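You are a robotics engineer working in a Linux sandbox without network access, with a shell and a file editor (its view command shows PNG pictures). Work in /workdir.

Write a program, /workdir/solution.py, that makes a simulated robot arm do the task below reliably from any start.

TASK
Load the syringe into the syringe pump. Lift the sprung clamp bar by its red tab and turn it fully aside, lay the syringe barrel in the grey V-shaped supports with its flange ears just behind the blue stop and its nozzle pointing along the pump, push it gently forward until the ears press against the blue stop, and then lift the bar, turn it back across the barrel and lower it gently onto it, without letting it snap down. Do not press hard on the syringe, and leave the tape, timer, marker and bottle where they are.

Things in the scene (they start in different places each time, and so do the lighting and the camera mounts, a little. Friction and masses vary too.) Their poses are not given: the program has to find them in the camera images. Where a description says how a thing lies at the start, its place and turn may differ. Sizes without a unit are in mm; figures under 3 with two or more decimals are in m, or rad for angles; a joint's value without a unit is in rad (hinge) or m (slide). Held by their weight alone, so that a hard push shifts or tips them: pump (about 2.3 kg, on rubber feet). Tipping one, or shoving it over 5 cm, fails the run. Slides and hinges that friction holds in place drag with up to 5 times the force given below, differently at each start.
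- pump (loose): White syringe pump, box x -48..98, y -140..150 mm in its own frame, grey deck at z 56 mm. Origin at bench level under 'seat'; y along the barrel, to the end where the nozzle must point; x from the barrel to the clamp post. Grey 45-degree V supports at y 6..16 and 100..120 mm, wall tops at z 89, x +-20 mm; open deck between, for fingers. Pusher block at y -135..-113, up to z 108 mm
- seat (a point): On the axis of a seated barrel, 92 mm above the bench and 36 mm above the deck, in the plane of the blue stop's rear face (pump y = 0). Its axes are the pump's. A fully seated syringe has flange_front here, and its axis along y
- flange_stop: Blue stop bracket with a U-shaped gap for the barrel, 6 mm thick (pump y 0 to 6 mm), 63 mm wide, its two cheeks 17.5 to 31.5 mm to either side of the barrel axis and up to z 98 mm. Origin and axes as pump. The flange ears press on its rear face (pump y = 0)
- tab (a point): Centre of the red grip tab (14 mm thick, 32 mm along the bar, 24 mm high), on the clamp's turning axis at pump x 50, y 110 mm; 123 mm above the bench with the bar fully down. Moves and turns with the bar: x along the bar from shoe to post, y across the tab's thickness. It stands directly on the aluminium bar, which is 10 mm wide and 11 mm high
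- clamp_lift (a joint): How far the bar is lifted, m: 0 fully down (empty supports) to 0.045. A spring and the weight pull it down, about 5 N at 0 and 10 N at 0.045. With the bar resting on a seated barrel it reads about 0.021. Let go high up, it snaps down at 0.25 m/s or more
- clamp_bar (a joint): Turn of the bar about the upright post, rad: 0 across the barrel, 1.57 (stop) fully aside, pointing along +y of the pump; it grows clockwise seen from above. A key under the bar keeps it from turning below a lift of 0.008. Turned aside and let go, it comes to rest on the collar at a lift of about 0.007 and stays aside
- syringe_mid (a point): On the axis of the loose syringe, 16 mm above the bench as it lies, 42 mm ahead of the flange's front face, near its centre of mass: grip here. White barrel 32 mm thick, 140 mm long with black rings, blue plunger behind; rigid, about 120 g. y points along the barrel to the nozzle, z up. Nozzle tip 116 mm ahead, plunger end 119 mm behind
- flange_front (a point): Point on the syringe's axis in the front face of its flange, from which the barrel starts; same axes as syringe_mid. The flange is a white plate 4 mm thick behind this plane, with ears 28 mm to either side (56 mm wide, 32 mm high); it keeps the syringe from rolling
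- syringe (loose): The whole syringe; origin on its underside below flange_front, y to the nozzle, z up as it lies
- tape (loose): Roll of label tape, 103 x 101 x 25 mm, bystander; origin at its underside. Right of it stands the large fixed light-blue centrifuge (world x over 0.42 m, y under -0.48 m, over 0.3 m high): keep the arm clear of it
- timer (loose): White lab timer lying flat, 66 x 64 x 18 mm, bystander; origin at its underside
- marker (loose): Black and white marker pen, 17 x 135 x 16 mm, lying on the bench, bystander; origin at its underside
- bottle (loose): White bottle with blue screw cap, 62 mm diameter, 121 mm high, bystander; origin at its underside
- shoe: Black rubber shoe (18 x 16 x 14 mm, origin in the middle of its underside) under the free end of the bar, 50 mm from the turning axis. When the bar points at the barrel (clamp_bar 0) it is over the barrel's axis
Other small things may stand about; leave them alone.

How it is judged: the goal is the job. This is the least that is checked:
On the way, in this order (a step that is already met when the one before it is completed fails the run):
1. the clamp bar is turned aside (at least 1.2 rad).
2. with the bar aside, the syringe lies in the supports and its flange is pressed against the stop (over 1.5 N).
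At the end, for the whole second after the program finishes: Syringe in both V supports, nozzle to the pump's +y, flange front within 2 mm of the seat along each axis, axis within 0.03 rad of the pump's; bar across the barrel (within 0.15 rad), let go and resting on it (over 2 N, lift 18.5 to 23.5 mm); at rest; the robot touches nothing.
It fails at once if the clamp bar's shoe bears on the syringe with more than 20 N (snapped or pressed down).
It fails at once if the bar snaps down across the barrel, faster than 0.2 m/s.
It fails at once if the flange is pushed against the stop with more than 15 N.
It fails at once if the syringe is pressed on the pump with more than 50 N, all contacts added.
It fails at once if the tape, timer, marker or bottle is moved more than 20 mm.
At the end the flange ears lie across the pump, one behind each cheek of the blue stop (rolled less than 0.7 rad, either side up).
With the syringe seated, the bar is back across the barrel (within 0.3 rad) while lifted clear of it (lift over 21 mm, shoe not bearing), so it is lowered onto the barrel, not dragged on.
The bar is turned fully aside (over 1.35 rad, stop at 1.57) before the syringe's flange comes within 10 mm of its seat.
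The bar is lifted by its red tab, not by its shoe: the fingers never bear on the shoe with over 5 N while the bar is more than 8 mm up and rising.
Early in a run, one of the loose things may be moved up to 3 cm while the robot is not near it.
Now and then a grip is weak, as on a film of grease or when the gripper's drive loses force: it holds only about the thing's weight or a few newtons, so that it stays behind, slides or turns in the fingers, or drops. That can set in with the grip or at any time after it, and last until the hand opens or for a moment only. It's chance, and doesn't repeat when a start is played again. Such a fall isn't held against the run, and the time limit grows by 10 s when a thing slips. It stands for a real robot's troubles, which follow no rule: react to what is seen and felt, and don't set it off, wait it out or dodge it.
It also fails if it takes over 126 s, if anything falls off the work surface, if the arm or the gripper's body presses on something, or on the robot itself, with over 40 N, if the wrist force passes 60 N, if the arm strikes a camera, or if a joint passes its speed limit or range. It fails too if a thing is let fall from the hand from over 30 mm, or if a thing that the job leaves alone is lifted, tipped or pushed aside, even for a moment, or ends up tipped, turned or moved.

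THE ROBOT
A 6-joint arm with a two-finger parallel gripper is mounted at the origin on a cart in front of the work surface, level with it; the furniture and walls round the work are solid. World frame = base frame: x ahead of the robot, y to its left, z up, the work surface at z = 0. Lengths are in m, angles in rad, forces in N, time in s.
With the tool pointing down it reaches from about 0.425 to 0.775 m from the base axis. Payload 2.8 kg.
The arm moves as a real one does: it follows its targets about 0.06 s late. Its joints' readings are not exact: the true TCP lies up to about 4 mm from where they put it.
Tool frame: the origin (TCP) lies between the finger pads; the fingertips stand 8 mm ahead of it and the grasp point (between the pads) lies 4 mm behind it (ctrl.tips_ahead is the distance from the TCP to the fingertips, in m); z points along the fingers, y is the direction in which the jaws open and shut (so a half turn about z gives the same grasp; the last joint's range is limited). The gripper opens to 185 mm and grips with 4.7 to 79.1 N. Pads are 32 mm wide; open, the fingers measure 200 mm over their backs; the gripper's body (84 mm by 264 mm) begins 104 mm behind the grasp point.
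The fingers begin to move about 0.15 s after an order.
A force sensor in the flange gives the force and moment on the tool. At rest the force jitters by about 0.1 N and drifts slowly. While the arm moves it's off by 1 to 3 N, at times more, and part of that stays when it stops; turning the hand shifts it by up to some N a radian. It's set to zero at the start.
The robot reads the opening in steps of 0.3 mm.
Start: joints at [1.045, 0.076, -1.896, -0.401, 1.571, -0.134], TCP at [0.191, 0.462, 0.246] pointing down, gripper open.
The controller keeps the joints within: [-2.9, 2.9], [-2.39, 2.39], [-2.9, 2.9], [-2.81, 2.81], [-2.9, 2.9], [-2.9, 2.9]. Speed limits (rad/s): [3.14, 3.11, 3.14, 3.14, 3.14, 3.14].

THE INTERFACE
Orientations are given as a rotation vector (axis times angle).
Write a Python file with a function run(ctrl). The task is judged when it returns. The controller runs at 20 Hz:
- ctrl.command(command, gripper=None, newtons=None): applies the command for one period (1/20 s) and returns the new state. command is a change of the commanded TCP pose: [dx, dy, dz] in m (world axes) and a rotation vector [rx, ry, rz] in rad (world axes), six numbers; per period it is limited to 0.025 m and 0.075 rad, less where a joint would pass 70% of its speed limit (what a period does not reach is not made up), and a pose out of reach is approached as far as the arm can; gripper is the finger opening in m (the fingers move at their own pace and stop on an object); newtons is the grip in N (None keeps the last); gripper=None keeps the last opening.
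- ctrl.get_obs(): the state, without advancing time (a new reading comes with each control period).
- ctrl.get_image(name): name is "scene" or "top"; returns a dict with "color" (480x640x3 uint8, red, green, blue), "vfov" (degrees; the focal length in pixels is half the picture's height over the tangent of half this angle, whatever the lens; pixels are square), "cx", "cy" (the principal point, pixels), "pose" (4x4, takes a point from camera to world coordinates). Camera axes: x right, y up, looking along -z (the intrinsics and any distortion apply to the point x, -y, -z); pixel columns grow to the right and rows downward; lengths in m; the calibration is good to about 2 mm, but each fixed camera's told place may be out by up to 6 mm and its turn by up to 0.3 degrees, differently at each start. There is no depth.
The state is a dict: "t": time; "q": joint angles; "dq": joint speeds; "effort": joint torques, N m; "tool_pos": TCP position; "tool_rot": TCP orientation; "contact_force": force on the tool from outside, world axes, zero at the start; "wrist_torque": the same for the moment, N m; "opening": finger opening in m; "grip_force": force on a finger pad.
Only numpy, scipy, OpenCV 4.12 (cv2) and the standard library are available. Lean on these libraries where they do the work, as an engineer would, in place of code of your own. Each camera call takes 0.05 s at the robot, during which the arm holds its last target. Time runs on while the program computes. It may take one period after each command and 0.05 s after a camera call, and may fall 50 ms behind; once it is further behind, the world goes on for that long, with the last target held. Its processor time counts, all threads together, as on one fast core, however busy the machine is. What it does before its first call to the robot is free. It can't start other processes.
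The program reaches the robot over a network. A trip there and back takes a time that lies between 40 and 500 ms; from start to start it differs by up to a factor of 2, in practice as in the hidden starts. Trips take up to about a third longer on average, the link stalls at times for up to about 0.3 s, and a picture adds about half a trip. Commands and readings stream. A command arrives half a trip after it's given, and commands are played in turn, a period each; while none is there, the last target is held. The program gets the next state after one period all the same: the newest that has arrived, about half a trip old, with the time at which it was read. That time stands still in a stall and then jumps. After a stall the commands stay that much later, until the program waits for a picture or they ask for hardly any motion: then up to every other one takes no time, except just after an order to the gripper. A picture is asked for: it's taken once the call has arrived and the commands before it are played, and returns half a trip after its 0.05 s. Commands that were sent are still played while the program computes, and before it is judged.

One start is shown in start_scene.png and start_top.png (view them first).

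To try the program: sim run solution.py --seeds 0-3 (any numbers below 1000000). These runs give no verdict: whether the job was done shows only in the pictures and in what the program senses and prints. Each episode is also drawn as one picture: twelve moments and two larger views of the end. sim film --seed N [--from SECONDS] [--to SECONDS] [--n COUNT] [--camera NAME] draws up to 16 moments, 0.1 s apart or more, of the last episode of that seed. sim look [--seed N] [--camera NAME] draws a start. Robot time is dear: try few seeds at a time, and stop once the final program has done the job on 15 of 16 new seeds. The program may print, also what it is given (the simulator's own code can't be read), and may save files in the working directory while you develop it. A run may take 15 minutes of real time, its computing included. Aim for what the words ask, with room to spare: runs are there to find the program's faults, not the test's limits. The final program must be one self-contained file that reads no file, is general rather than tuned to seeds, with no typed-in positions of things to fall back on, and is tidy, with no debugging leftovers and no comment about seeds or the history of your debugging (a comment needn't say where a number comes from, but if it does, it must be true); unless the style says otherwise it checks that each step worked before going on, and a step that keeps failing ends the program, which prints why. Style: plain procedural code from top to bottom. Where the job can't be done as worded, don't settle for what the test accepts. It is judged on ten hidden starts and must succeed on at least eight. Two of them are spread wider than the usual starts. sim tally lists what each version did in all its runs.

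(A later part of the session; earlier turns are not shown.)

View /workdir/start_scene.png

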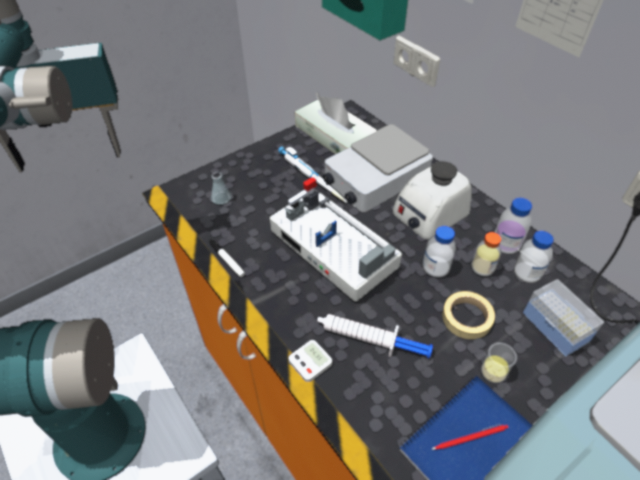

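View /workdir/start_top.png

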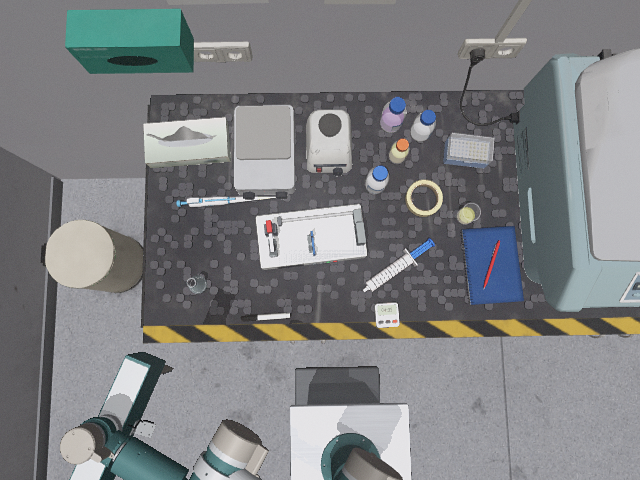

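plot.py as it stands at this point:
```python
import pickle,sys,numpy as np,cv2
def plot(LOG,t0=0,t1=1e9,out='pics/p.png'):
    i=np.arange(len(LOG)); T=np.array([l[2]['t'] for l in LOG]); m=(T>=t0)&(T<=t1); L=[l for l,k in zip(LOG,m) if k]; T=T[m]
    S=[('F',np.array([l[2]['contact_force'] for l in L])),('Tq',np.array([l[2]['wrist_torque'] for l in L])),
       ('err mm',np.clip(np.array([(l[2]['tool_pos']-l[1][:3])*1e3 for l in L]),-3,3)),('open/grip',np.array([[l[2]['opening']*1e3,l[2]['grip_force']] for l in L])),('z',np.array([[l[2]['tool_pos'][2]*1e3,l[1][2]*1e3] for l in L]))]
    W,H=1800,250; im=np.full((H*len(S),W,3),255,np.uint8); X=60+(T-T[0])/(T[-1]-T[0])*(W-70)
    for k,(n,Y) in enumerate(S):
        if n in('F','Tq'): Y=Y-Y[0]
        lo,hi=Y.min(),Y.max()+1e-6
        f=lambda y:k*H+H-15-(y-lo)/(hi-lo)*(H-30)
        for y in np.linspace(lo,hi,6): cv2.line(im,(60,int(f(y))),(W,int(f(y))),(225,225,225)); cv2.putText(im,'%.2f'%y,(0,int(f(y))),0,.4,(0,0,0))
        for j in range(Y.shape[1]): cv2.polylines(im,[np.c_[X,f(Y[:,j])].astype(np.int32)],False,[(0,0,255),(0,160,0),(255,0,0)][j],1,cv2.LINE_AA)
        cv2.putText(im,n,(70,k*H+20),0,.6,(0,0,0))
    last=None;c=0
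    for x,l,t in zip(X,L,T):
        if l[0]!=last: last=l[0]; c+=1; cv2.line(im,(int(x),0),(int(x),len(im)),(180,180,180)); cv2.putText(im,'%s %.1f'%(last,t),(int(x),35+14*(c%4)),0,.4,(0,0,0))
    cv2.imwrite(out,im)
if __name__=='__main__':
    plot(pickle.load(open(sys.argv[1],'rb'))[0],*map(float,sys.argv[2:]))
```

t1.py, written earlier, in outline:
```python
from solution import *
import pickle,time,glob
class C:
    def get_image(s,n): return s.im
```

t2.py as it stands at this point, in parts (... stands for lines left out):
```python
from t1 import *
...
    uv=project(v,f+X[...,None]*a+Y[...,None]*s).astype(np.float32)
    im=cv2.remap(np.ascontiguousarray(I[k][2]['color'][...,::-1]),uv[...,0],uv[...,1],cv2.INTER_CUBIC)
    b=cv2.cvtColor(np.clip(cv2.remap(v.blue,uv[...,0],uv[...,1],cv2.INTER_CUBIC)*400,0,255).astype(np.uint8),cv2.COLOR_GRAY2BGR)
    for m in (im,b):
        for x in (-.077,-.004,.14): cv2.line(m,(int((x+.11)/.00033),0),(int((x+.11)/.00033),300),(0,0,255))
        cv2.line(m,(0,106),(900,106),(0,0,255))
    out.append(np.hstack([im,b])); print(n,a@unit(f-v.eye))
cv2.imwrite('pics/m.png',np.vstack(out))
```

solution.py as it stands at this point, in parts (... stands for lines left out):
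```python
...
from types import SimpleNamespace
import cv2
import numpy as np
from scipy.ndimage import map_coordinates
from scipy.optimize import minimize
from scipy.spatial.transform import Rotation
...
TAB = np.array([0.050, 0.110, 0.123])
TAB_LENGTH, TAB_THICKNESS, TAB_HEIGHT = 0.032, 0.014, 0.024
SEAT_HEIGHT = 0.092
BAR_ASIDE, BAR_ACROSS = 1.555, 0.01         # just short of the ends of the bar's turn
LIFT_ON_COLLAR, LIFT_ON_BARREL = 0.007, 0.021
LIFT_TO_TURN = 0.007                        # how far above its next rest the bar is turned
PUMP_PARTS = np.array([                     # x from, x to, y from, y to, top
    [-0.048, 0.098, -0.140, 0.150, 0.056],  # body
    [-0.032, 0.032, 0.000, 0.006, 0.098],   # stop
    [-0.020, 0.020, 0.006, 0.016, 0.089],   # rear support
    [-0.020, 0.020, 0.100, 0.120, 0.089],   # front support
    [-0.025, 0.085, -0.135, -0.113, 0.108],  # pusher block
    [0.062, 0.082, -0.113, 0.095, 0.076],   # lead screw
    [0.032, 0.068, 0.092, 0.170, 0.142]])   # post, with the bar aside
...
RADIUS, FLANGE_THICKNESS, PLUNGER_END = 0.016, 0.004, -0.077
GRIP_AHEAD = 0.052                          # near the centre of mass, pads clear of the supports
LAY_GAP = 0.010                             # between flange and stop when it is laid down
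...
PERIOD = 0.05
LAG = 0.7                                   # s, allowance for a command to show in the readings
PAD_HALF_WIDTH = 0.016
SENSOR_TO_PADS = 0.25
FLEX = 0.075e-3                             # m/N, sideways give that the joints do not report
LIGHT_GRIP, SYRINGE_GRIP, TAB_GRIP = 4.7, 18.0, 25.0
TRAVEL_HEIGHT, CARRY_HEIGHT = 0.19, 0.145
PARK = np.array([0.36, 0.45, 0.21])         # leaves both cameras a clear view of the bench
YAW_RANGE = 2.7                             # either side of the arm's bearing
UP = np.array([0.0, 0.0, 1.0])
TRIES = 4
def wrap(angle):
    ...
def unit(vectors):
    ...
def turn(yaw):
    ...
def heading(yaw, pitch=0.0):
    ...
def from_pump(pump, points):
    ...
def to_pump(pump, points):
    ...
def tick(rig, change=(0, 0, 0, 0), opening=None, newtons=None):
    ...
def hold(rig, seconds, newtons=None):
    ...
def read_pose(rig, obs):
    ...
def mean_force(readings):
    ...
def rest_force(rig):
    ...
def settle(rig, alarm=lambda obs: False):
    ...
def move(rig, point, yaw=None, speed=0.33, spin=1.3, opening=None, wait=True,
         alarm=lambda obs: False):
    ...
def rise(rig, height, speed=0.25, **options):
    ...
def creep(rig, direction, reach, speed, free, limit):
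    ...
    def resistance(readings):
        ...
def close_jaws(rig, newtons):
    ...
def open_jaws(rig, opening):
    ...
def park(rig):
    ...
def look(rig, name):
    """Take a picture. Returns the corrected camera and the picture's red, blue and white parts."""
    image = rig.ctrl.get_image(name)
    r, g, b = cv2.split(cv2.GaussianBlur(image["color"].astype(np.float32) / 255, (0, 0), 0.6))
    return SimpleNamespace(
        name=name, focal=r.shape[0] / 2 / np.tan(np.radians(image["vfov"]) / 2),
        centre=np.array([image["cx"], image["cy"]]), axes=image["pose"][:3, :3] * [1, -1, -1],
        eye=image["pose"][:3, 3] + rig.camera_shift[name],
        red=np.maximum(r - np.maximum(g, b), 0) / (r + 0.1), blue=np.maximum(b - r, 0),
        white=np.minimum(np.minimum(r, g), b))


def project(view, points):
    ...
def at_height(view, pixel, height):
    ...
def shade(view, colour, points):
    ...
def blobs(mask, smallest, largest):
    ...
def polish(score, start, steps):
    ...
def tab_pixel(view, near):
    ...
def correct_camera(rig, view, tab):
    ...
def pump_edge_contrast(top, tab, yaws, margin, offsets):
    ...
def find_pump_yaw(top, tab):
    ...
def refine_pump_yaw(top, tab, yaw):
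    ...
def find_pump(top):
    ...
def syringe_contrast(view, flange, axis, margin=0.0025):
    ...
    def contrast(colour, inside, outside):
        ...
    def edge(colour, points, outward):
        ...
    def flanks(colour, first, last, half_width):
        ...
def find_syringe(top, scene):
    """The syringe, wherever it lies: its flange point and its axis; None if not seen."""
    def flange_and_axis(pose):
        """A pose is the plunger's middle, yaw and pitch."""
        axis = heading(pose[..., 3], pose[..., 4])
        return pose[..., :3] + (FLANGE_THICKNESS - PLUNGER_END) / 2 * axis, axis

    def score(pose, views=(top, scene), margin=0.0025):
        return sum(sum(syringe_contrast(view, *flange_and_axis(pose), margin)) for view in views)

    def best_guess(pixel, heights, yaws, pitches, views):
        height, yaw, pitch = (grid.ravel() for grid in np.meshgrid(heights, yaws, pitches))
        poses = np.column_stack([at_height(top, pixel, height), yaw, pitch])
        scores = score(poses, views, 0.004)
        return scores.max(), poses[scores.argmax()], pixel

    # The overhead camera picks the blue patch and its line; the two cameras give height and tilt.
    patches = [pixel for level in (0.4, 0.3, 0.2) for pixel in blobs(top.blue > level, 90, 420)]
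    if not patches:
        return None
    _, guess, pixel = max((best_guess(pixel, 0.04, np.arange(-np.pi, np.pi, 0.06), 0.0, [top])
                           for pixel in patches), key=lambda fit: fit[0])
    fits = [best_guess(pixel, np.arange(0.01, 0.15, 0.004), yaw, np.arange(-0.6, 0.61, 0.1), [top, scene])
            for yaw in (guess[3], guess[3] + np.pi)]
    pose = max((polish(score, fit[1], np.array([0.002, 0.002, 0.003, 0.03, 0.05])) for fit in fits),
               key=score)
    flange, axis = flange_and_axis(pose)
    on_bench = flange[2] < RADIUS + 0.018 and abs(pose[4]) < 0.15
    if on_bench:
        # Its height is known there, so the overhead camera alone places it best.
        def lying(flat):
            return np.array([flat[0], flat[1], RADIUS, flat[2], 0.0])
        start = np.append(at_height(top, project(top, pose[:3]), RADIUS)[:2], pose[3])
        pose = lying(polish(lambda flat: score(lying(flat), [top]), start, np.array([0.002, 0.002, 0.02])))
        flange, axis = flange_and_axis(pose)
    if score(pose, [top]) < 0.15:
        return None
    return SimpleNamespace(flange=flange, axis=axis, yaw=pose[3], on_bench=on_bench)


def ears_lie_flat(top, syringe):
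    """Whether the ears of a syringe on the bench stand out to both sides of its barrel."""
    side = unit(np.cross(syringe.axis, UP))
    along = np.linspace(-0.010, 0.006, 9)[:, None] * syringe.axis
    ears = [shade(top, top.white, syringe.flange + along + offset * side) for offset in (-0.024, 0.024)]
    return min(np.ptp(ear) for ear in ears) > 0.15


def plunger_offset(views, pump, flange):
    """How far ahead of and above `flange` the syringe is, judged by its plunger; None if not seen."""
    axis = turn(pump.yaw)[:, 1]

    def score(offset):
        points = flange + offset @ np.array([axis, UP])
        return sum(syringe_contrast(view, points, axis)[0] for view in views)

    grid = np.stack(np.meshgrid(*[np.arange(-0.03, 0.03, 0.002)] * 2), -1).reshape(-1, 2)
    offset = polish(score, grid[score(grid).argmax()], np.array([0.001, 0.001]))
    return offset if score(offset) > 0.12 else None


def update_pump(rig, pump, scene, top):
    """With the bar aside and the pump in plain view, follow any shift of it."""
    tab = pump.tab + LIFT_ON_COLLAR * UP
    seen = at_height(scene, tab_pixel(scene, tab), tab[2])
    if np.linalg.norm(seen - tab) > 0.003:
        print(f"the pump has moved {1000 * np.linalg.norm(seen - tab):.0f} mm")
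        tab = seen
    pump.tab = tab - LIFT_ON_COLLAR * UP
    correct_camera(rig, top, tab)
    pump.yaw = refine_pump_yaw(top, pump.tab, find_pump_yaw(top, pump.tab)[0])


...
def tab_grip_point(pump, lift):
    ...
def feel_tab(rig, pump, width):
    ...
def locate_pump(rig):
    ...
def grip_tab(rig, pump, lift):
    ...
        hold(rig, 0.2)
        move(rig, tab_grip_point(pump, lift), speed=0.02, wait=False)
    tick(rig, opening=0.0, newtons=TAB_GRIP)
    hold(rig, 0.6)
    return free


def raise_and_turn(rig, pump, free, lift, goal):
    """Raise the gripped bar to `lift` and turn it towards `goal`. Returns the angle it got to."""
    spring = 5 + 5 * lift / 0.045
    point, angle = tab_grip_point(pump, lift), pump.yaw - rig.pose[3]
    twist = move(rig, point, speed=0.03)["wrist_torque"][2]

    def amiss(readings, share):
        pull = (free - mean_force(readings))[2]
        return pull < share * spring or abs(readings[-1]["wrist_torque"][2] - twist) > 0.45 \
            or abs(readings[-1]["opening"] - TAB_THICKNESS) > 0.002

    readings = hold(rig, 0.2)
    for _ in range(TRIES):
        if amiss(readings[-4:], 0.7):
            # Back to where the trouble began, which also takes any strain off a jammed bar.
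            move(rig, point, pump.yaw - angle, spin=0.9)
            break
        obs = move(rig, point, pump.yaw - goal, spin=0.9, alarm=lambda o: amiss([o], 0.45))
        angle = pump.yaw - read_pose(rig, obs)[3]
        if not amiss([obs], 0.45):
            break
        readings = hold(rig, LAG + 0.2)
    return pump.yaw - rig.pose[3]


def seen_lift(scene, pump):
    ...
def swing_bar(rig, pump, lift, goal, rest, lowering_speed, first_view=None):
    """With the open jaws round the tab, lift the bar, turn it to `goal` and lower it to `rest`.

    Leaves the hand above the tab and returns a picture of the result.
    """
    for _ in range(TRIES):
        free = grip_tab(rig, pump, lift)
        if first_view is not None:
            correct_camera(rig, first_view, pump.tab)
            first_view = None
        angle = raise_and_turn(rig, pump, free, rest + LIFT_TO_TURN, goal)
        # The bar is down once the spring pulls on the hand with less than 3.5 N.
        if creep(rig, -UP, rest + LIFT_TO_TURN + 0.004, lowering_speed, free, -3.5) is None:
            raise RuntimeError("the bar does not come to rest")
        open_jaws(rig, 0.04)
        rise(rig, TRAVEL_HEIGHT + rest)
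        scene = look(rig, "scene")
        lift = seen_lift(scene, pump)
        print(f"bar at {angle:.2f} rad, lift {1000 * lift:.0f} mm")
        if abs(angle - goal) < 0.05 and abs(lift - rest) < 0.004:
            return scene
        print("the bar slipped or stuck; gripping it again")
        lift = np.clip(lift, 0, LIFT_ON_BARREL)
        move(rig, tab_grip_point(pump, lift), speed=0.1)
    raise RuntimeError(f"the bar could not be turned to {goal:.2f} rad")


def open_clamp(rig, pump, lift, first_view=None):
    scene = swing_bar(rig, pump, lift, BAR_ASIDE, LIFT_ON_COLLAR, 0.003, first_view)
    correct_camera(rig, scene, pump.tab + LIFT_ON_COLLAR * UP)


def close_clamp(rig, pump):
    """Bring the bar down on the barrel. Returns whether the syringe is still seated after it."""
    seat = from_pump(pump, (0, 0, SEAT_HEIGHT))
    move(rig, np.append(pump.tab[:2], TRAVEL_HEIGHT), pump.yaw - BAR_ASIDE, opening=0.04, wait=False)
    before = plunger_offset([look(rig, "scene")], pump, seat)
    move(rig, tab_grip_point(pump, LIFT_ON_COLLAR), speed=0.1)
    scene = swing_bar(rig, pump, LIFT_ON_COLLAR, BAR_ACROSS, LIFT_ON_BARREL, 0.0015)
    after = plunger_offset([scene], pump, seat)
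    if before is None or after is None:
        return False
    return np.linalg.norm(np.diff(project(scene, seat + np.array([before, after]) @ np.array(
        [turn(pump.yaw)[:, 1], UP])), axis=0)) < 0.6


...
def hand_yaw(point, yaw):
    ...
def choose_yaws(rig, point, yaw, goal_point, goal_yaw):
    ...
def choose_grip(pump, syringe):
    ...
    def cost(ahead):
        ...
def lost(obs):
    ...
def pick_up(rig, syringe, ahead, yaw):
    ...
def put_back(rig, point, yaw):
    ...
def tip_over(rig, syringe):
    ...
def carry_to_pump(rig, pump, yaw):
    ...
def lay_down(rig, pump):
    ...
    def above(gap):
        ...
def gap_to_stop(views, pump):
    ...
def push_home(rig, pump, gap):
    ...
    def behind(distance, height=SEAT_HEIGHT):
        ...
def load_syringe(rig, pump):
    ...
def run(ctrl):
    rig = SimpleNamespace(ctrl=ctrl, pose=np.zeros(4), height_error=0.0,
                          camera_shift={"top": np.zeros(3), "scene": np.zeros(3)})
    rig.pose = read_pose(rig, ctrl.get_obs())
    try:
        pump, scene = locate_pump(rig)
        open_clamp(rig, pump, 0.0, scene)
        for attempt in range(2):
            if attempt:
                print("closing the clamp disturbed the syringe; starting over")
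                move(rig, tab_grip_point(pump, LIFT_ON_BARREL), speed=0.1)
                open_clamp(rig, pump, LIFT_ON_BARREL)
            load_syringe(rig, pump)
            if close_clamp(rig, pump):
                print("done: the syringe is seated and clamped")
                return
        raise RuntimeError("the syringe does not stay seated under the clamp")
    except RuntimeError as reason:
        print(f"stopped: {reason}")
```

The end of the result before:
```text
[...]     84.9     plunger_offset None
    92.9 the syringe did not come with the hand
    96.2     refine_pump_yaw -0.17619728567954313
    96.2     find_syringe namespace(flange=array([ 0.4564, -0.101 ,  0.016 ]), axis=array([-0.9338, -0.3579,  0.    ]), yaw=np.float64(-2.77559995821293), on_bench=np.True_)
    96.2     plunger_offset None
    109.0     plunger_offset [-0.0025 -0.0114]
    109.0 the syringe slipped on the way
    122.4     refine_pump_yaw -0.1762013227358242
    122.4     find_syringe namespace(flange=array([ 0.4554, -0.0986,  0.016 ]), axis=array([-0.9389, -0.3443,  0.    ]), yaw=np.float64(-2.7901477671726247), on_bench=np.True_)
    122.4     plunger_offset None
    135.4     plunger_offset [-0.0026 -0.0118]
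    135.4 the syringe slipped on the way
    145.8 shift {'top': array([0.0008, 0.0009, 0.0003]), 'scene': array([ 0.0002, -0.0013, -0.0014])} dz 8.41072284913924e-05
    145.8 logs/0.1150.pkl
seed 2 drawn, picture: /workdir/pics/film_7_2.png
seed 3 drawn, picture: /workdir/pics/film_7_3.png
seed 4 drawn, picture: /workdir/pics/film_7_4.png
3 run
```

```bash
cd /workdir; cat > show.py <<'E'
import pickle,cv2,numpy as np,sys
L,I=pickle.load(open(sys.argv[1],'rb'))
idx=[int(a) for a in sys.argv[2:]] or range(len(I))
im=[]
for k in idx:
    w,n,i,t=I[k]; x0,y0=(130,130) if n=='top' else (150,100)
    m=cv2.resize(i['color'][y0:y0+240,x0:x0+300,::-1],None,fx=2,fy=2,interpolation=cv2.INTER_CUBIC); cv2.putText(m,'%d %s %.1f'%(k,w,t),(5,20),0,.7,(0,255,255),2); im.append(m)
im+=[im[0]*0]*(-len(im)%3)
cv2.imwrite('pics/m.png',np.vstack([np.hstack(im[i:i+3]) for i in range(0,len(im),3)]))
print([(k,i[0],i[1]) for k,i in enumerate(I)])
E
python3 show.py logs/0.0990.pkl 5 6 7 8 9 10; cp pics/m.png pics/m2.png;  python3 show.py logs/0.1150.pkl 2 3 4 5 6 7; python3 plot.py logs/0.1150.pkl 30 100
```

View /workdir/pics/m2.png

View /workdir/pics/m.png

View /workdir/pics/p.png

```text
[(0, 'locate_pump', 'scene'), (1, 'locate_pump', 'top'), (2, 'locate_pump', 'scene'), (3, 'locate_pump', 'scene'), (4, 'locate_pump', 'top'), (5, 'locate_pump', 'scene'), (6, 'swing_bar', 'scene'), (7, 'load_syringe', 'scene'), (8, 'load_syringe', 'top'), (9, 'carry_to_pump', 'scene'), (10, 'carry_to_pump', 'top'), (11, 'load_syringe', 'scene'), (12, 'load_syringe', 'top'), (13, 'carry_to_pump', 'scene'), (14, 'carry_to_pump', 'top'), (15, 'load_syringe', 'scene'), (16, 'load_syringe', 'top'), (17, 'carry_to_pump', 'scene'), (18, 'carry_to_pump', 'top'), (19, 'load_syringe', 'scene'), (20, 'load_syringe', 'top')]
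[(0, 'locate_pump', 'scene'), (1, 'locate_pump', 'top'), (2, 'locate_pump', 'scene'), (3, 'swing_bar', 'scene'), (4, 'load_syringe', 'scene'), (5, 'load_syringe', 'top'), (6, 'carry_to_pump', 'scene'), (7, 'carry_to_pump', 'top'), (8, 'load_syringe', 'scene'), (9, 'load_syringe', 'top'), (10, 'carry_to_pump', 'scene'), (11, 'carry_to_pump', 'top'), (12, 'load_syringe', 'scene'), (13, 'load_syringe', 'top'), (14, 'load_syringe', 'scene'), (15, 'load_syringe', 'top'), (16, 'carry_to_pump', 'scene'), (17, 'carry_to_pump', 'top'), (18, 'load_syringe', 'scene'), (19, 'load_syringe', 'top'), (20, 'carry_to_pump', 'scene'), (21, 'carry_to_pump', 'top')]
```

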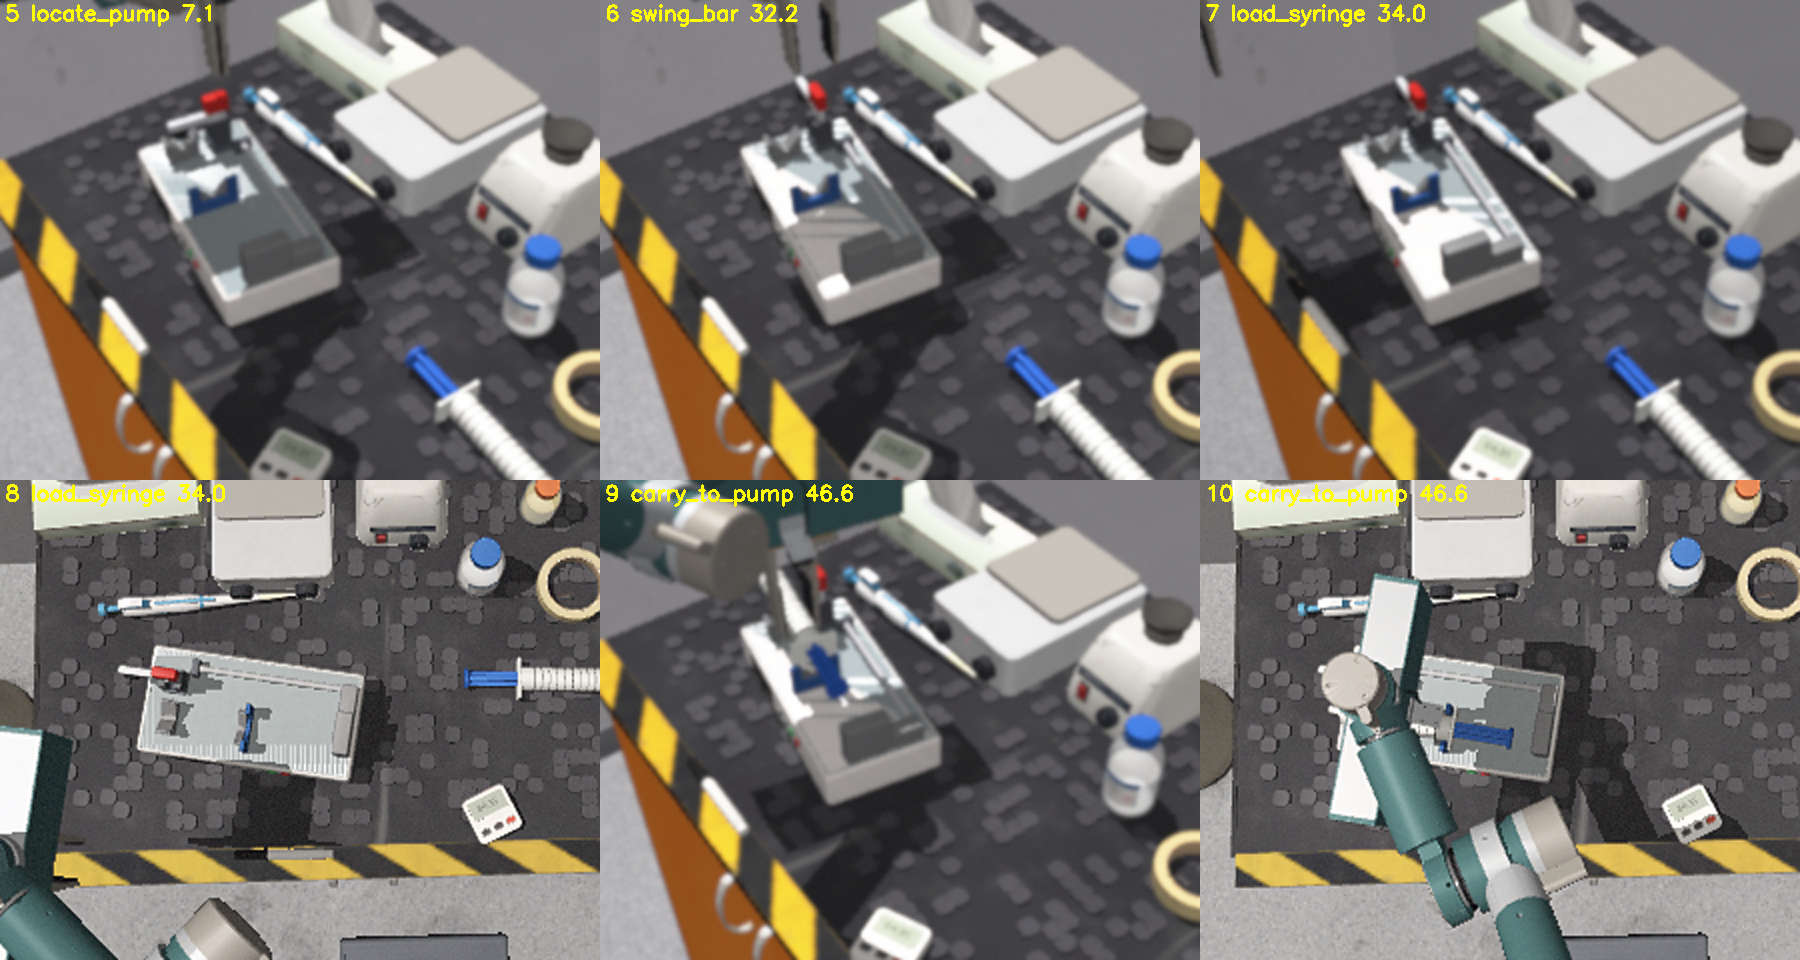

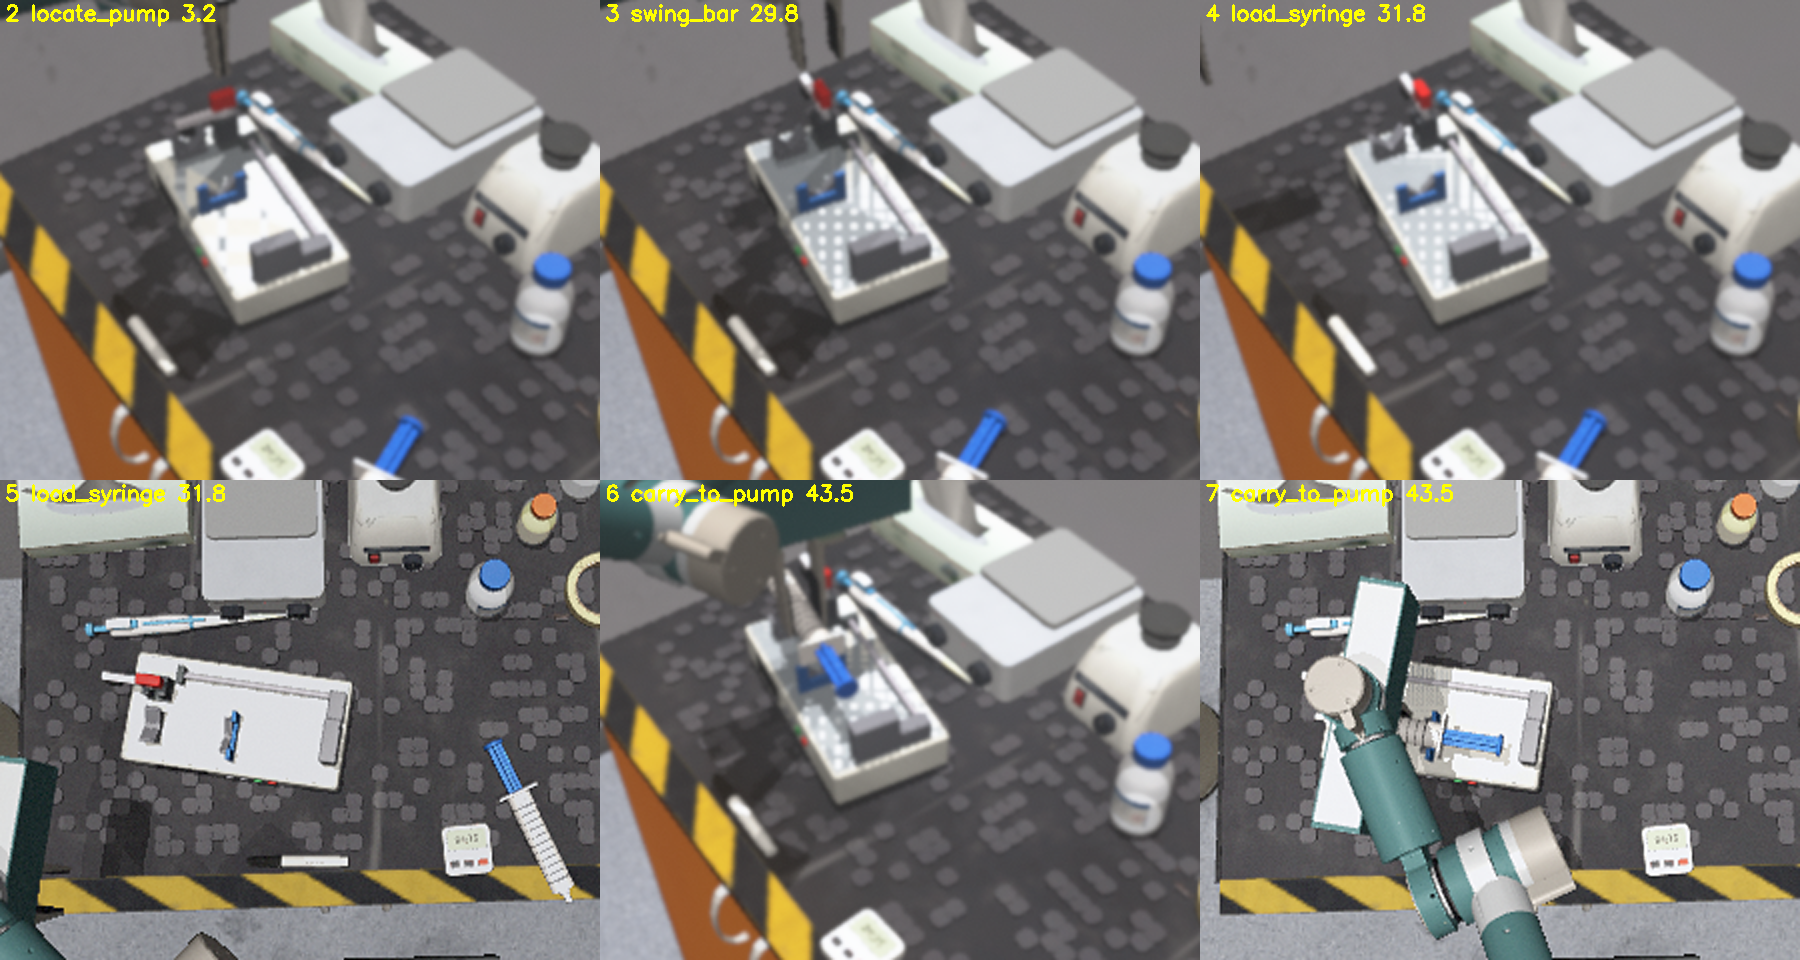

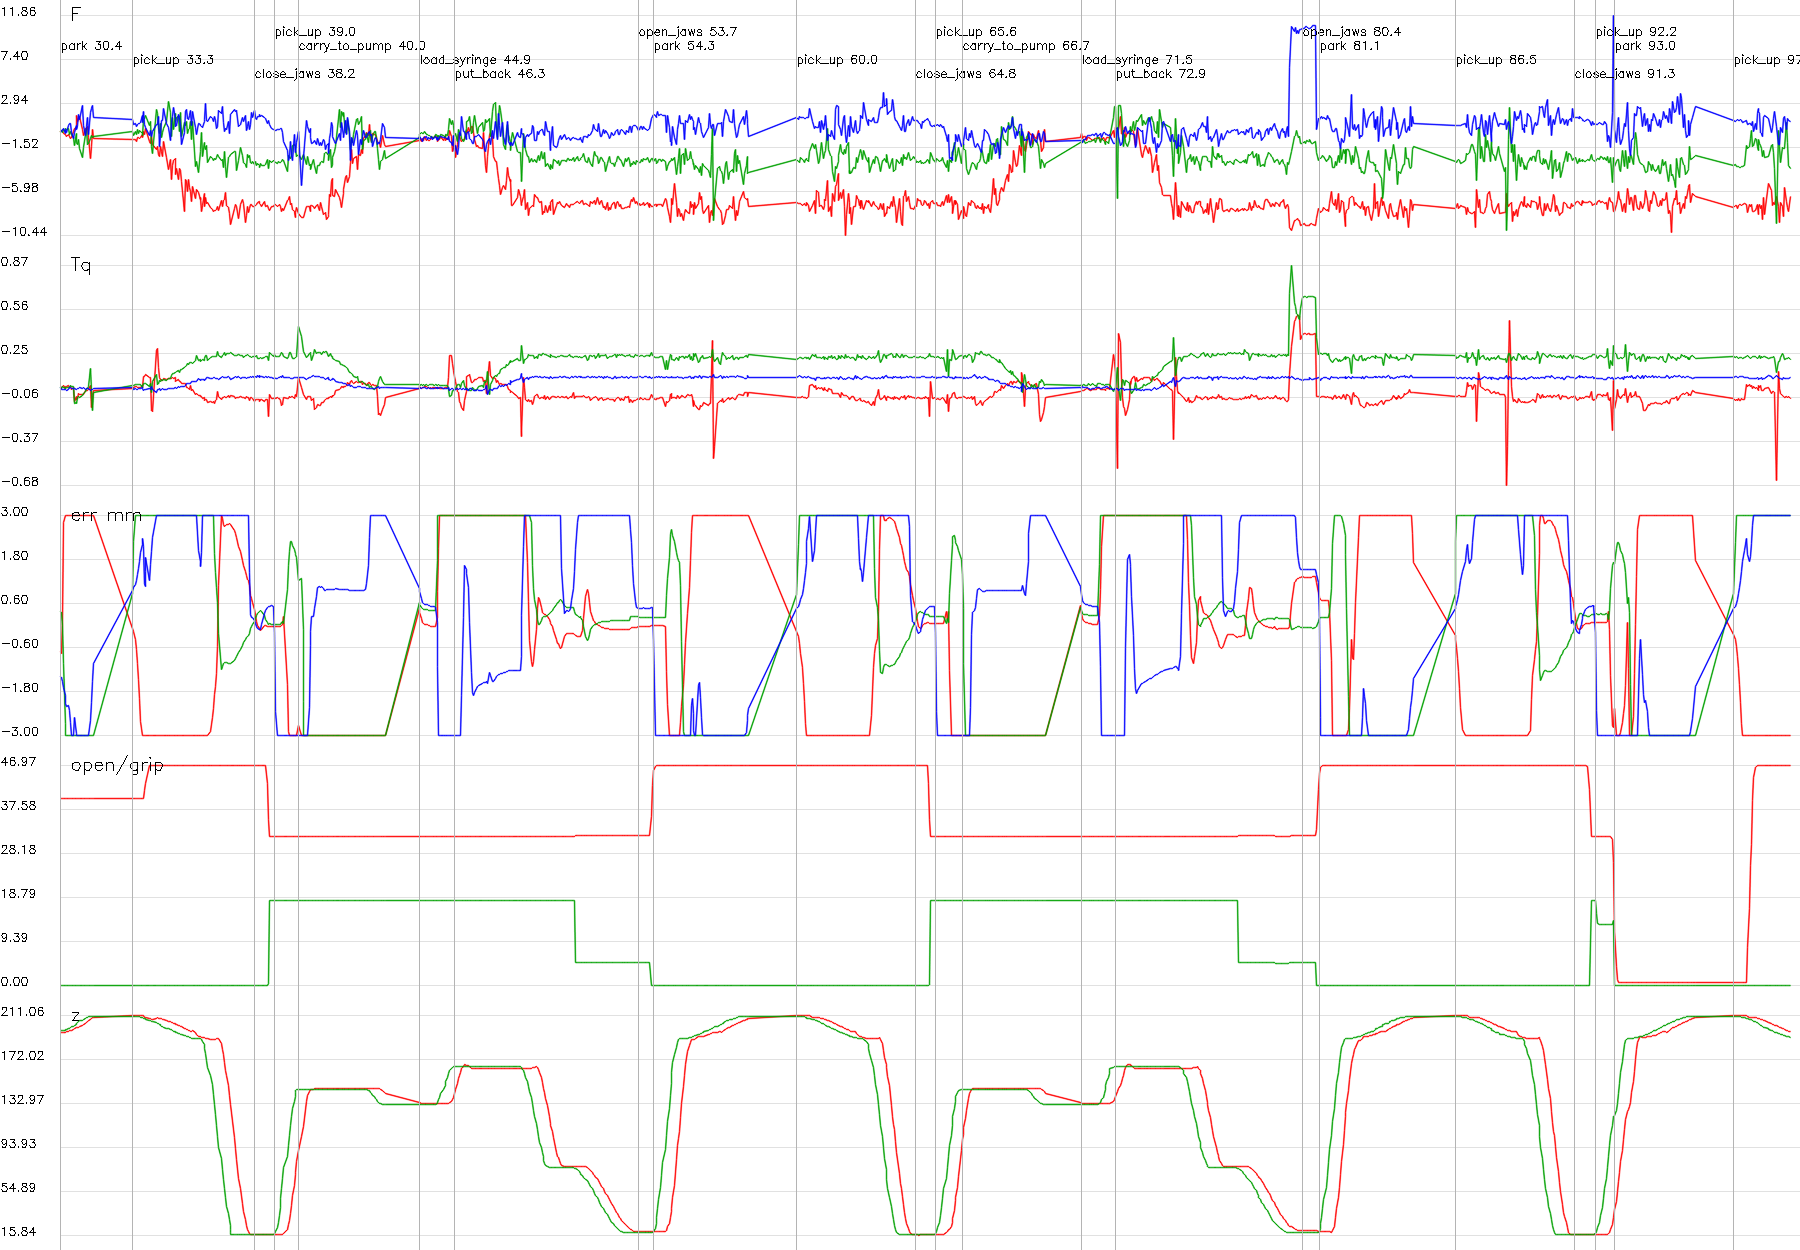

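```bash
cd /workdir; python3 - <<'E'
s=open('solution.py').read()
s=s.replace("blue=np.maximum(b - r, 0),","blue=np.maximum(b - np.maximum(r, g), 0),")
a=s.index('def plunger_offset'); b=s.index('def update_pump')
s=s[:a]+'''def thumb_shift(view, pump, flange):
    """How far ahead of `flange`, along the pump, a camera sees the syringe; None if it does not.

    It goes by the plunger's thumb end, which neither the hand nor the blue stop runs into.
    """
    axis = turn(pump.yaw)[:, 1]
    thumb = flange + PLUNGER_END * axis
    sight = unit(thumb - view.eye)
    side = unit(np.cross(axis, sight))
    rim = thumb - 0.009 * abs(axis @ sight) * np.cross(sight, side)
    end = [(0.0, across) for across in np.linspace(-0.007, 0.007, 6)]
    flanks = [(along, across) for along in (0.010, 0.020, 0.030) for across in (-0.0095, 0.0095)]
    outward = np.array([(-0.003, 0.0)] * len(end) + [(0.0, 0.003 * np.sign(f[1])) for f in flanks])
    inside, outside = end + flanks - outward, end + flanks + outward

    def score(offset):
        inner, outer = (shade(view, view.blue, rim + (offset[..., None, :] + points) @ np.array([axis, side]))
                        for points in (inside, outside))
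        return (inner - outer).mean(axis=-1) - outer[..., :len(end)].mean(axis=-1) / 4

    grid = np.stack(np.meshgrid(np.arange(-0.03, 0.03, 0.001), np.arange(-0.008, 0.008, 0.001)), -1)
    offset = polish(score, grid.reshape(-1, 2)[score(grid).argmax()], np.array([0.001, 0.001]))
    return offset, score(offset)


'''+s[b:]
open('solution.py','w').write(s)
E
cat > t3.py <<'E'
from t1 import *
import solution as S
def side_fit(view,s):
    lying=lambda f:(np.array([f[0],f[1],RADIUS]),heading(f[2]))
    return polish(lambda f:sum(syringe_contrast(view,*lying(f),0.003)),np.array([*s.flange[:2],s.yaw]),np.array([.003,.003,.02]))
for f,tab in (('0.0990',None),('0.1150',None),('0.1085',None)):
    L,I=pickle.load(open(f'logs/{f}.pkl','rb')); print(f)
    k=[i for i,x in enumerate(I) if x[0]=='swing_bar'][0]
    l=[l for l in L if l[0]=='raise_and_turn'][5]
    rig.camera_shift={'top':np.zeros(3),'scene':np.zeros(3)}
    pump=SimpleNamespace(tab=np.array([*[l for l in L if l[0]=='creep' and l[2]['t']>15][0][1][:2],.123]),yaw=0)
    correct_camera(rig,V(I[k][2],'scene'),pump.tab+UP*.007)
    for j in range(k+1,len(I)):
        w,n,im,t=I[j]
        if w=='load_syringe' and n=='scene' and (j==k+1 or f!='0.1085'):
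            sc,top=V(im,'scene'),V(I[j+1][2],'top'); update_pump(rig,pump,sc,top); s=find_syringe(top,sc) ; 
            if s: print(' top',s.flange[:2],round(s.yaw,4),'scene',side_fit(sc,s), 'plunger blue',shade(top,top.blue,s.flange[None]-0.04*s.axis+np.array([[0,0,0]])))
        elif w in('carry_to_pump','load_syringe','close_clamp','swing_bar') and not (w=='load_syringe' and (j==k+2 or f!='0.1085')):
            y,z={'carry_to_pump':(-.01,.132),'load_syringe':(-.01,.092)}.get(w,(0,.092))
            print('   ',w,n,thumb_shift(V(im,n),pump,from_pump(pump,(0,y,z))))
L,I=pickle.load(open('e2.pkl','rb'));rig.camera_shift={'top':np.zeros(3),'scene':np.zeros(3)}
pump=SimpleNamespace(tab=np.array([0.583 , 0.2331, 0.123]),yaw=0)
correct_camera(rig,V(I[3][2],'scene'),pump.tab+UP*0.007)
sc,top=V(I[4][2],'scene'),V(I[5][2],'top'); update_pump(rig,pump,sc,top)
for a,b,y,z in ((4,5,-.01,.092),(6,7,-.122,.145),(8,9,-.009,.135),(10,11,-.009,.092),(13,14,0,.092),(15,16,0,.092)):
    print(a,[thumb_shift(V(I[k][2],I[k][1]),pump,from_pump(pump,(0,y,z))) for k in (a,b)])
E
sed -i 's/for level in (0.4, 0.3, 0.2)/for level in (0.22, 0.16, 0.10)/' solution.py; python3 t3.py
```

```bash
cd /workdir; mkdir -p looks2; for s in $(seq 100 159); do f=$(sim look --seed $s --camera top | sed 's/picture: //'); mv $f looks2/$s.png; done; ls looks2 | wc -l; sim tally
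```

```text
0.0990
 top [ 0.5864 -0.1158] -1.6125 scene [ 0.5837 -0.1115 -1.6119] plunger blue [0.3102]
    carry_to_pump scene (array([-0.0053,  0.0074]), np.float32(0.122514665))
    carry_to_pump top (array([-0.0016,  0.0049]), np.float32(0.20137213))
 top [ 0.5809 -0.115 ] -1.6183 scene [ 0.5789 -0.1114 -1.625 ] plunger blue [0.2924]
    carry_to_pump scene (array([-0.0047,  0.0071]), np.float32(0.12237305))
    carry_to_pump top (array([-0.0015,  0.0048]), np.float32(0.2016305))
 top [ 0.5761 -0.1143] -1.6308 scene [ 0.5738 -0.1107 -1.6318] plunger blue [0.2921]
    carry_to_pump scene (array([-0.0046,  0.0072]), np.float32(0.123762846))
    carry_to_pump top (array([-0.0012,  0.005 ]), np.float32(0.2024508))
 top [ 0.5718 -0.114 ] -1.6492 scene [ 0.5694 -0.11   -1.6514] plunger blue [0.3085]
0.1150
 top [ 0.4607 -0.11  ] -2.7341 scene [ 0.4648 -0.1125 -2.7298] plunger blue [0.2532]
    carry_to_pump scene (array([0.0124, 0.0035]), np.float32(0.13210969))
    carry_to_pump top (array([-0.0028,  0.0028]), np.float32(0.26450342))
 top [ 0.4596 -0.1076] -2.7477 scene [ 0.4639 -0.1099 -2.7424] plunger blue [0.2625]
    carry_to_pump scene (array([0.0123, 0.0035]), np.float32(0.13306513))
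    carry_to_pump top (array([-0.0032,  0.0028]), np.float32(0.26585084))
 top [ 0.4592 -0.1055] -2.7624 scene [ 0.4638 -0.1076 -2.7559] plunger blue [0.2541]
 top [ 0.4567 -0.101 ] -2.7758 scene [ 0.4607 -0.1034 -2.7723] plunger blue [0.2433]
    carry_to_pump scene (array([0.0124, 0.0034]), np.float32(0.13146201))
    carry_to_pump top (array([-0.0032,  0.0027]), np.float32(0.26985225))
 top [ 0.4556 -0.0986] -2.7914 scene [ 0.4603 -0.1008 -2.7842] plunger blue [0.2561]
    carry_to_pump scene (array([0.0117, 0.0039]), np.float32(0.13195413))
    carry_to_pump top (array([-0.0031,  0.0028]), np.float32(0.2687197))
0.1085
 top [ 0.5579 -0.1659] 2.5519 scene [ 0.559  -0.1635  2.5569] plunger blue [0.275]
    carry_to_pump scene (array([0.0043, 0.0013]), np.float32(0.17953005))
    carry_to_pump top (array([0.0019, 0.0011]), np.float32(0.2535873))
    load_syringe scene (array([0.0032, 0.0011]), np.float32(0.18839452))
    load_syringe top (array([ 0.0016, -0.    ]), np.float32(0.23986481))
    close_clamp scene (array([0.0007, 0.0012]), np.float32(0.17344648))
    swing_bar scene (array([0.0009, 0.0013]), np.float32(0.18917513))
4 [(array([-0.03 , -0.008]), np.float32(0.0)), (array([-0.0209,  0.0081]), np.float32(0.0034462418))]
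6 [(array([-0.004 ,  0.0013]), np.float32(0.24181016)), (array([-0.0017,  0.0014]), np.float32(0.24966827))]
8 [(array([0.0015, 0.0034]), np.float32(0.25668052)), (array([-0.0013,  0.0011]), np.float32(0.255349))]
10 [(array([0.0002, 0.0016]), np.float32(0.25257796)), (array([-0.0012, -0.0013]), np.float32(0.122624084))]
13 [(array([0.0002, 0.001 ]), np.float32(0.22158776)), (array([0.0005, 0.    ]), np.float32(0.2520915))]
15 [(array([0.0012, 0.0013]), np.float32(0.23222768)), (array([ 0.0006, -0.0001]), np.float32(0.25596082))]
```

```text
60
version 1, grab.py: 2 runs, on seeds 0-1; peak wrist force 0 N, highest fall 0 mm, largest shift of a thing to be left alone 0 mm
version 2, e1.py: 1 runs, on seeds 0; peak wrist force 12 N, highest fall 0 mm, largest shift of a thing to be left alone 0 mm
version 3, e2.py: 1 runs, on seeds 1; peak wrist force 22 N, highest fall 0 mm, largest shift of a thing to be left alone 0 mm
version 4, dbg.py: 3 runs, on seeds 2-4; peak wrist force 14 N, highest fall 0 mm, largest shift of a thing to be left alone 0 mm
The program as it stands hasn't run.
```

```bash
cd /workdir; cat > t4.py <<'E'
from t1 import *
out=[]
for f in ('0.0990','0.1150','0.1085'):
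    L,I=pickle.load(open(f'logs/{f}.pkl','rb'))
    k=[i for i,x in enumerate(I) if x[0]=='swing_bar'][0]
    rig.camera_shift={'top':np.zeros(3),'scene':np.zeros(3)}
    pump=SimpleNamespace(tab=np.array([*[l for l in L if l[0]=='creep' and l[2]['t']>15][0][1][:2],.123]),yaw=0)
    correct_camera(rig,V(I[k][2],'scene'),pump.tab+UP*.007)
    update_pump(rig,pump,V(I[k+1][2],'scene'),V(I[k+2][2],'top'))
    o=[l for l in L if l[2]['t']>I[k+4][3]+.5][0][2]; print(to_pump(pump,o['tool_pos']),Rotation.from_rotvec(o['tool_rot']).as_euler('ZYX')-[pump.yaw,0,0],o['q'])
    for j in (k+3,k+4):
        v=V(I[j][2],I[j][1]); fl=from_pump(pump,(0,-.01,.132)); a=turn(pump.yaw)[:,1]; s=unit(np.cross(a,unit(fl-v.eye)))
        X,Y=np.meshgrid(np.arange(-.11,.17,.00033),np.arange(-.045,.045,.00033))
        uv=project(v,fl+X[...,None]*a+Y[...,None]*s).astype(np.float32)
        c=np.ascontiguousarray(I[j][2]['color'][...,::-1]); im=cv2.remap(c,uv[...,0],uv[...,1],cv2.INTER_CUBIC)
        nb=v.blue/(c[...,0].astype(np.float32)/255+0.1)
        b=cv2.cvtColor(np.clip(cv2.remap(nb,uv[...,0],uv[...,1],cv2.INTER_CUBIC)*500,0,255).astype(np.uint8),cv2.COLOR_GRAY2BGR)
        for m in (im,b):
            for x in (-.077,-.004,.14): cv2.line(m,(int((x+.11)/.00033),0),(int((x+.11)/.00033),300),(0,0,255))
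            cv2.line(m,(0,136),(900,136),(0,0,255))
        out.append(np.hstack([im,b])); print(a@unit(fl-v.eye))
cv2.imwrite('pics/m.png',np.vstack(out))
E
python3 t4.py
```

View /workdir/pics/m.png

```text
[0.0009 0.0427 0.1333] [ 1.571  -0.001   3.1401] [ 0.4007  0.5041 -1.7612 -0.6964  1.5709 -0.996 ]
0.7247165196649311
0.14657159485750224
[0.0003 0.0427 0.1331] [-1.5704  0.0011 -3.1408] [ 0.3927  0.5501 -1.677  -0.6576  1.5713  2.1392]
0.709106102066655
0.14756776413483091
[0.0001 0.043  0.1326] [-1.5693  0.0004  3.1414] [ 0.299   0.4095 -1.9314 -0.77    1.5712  1.8359]
0.6177782183532916
0.06867412066084001
```

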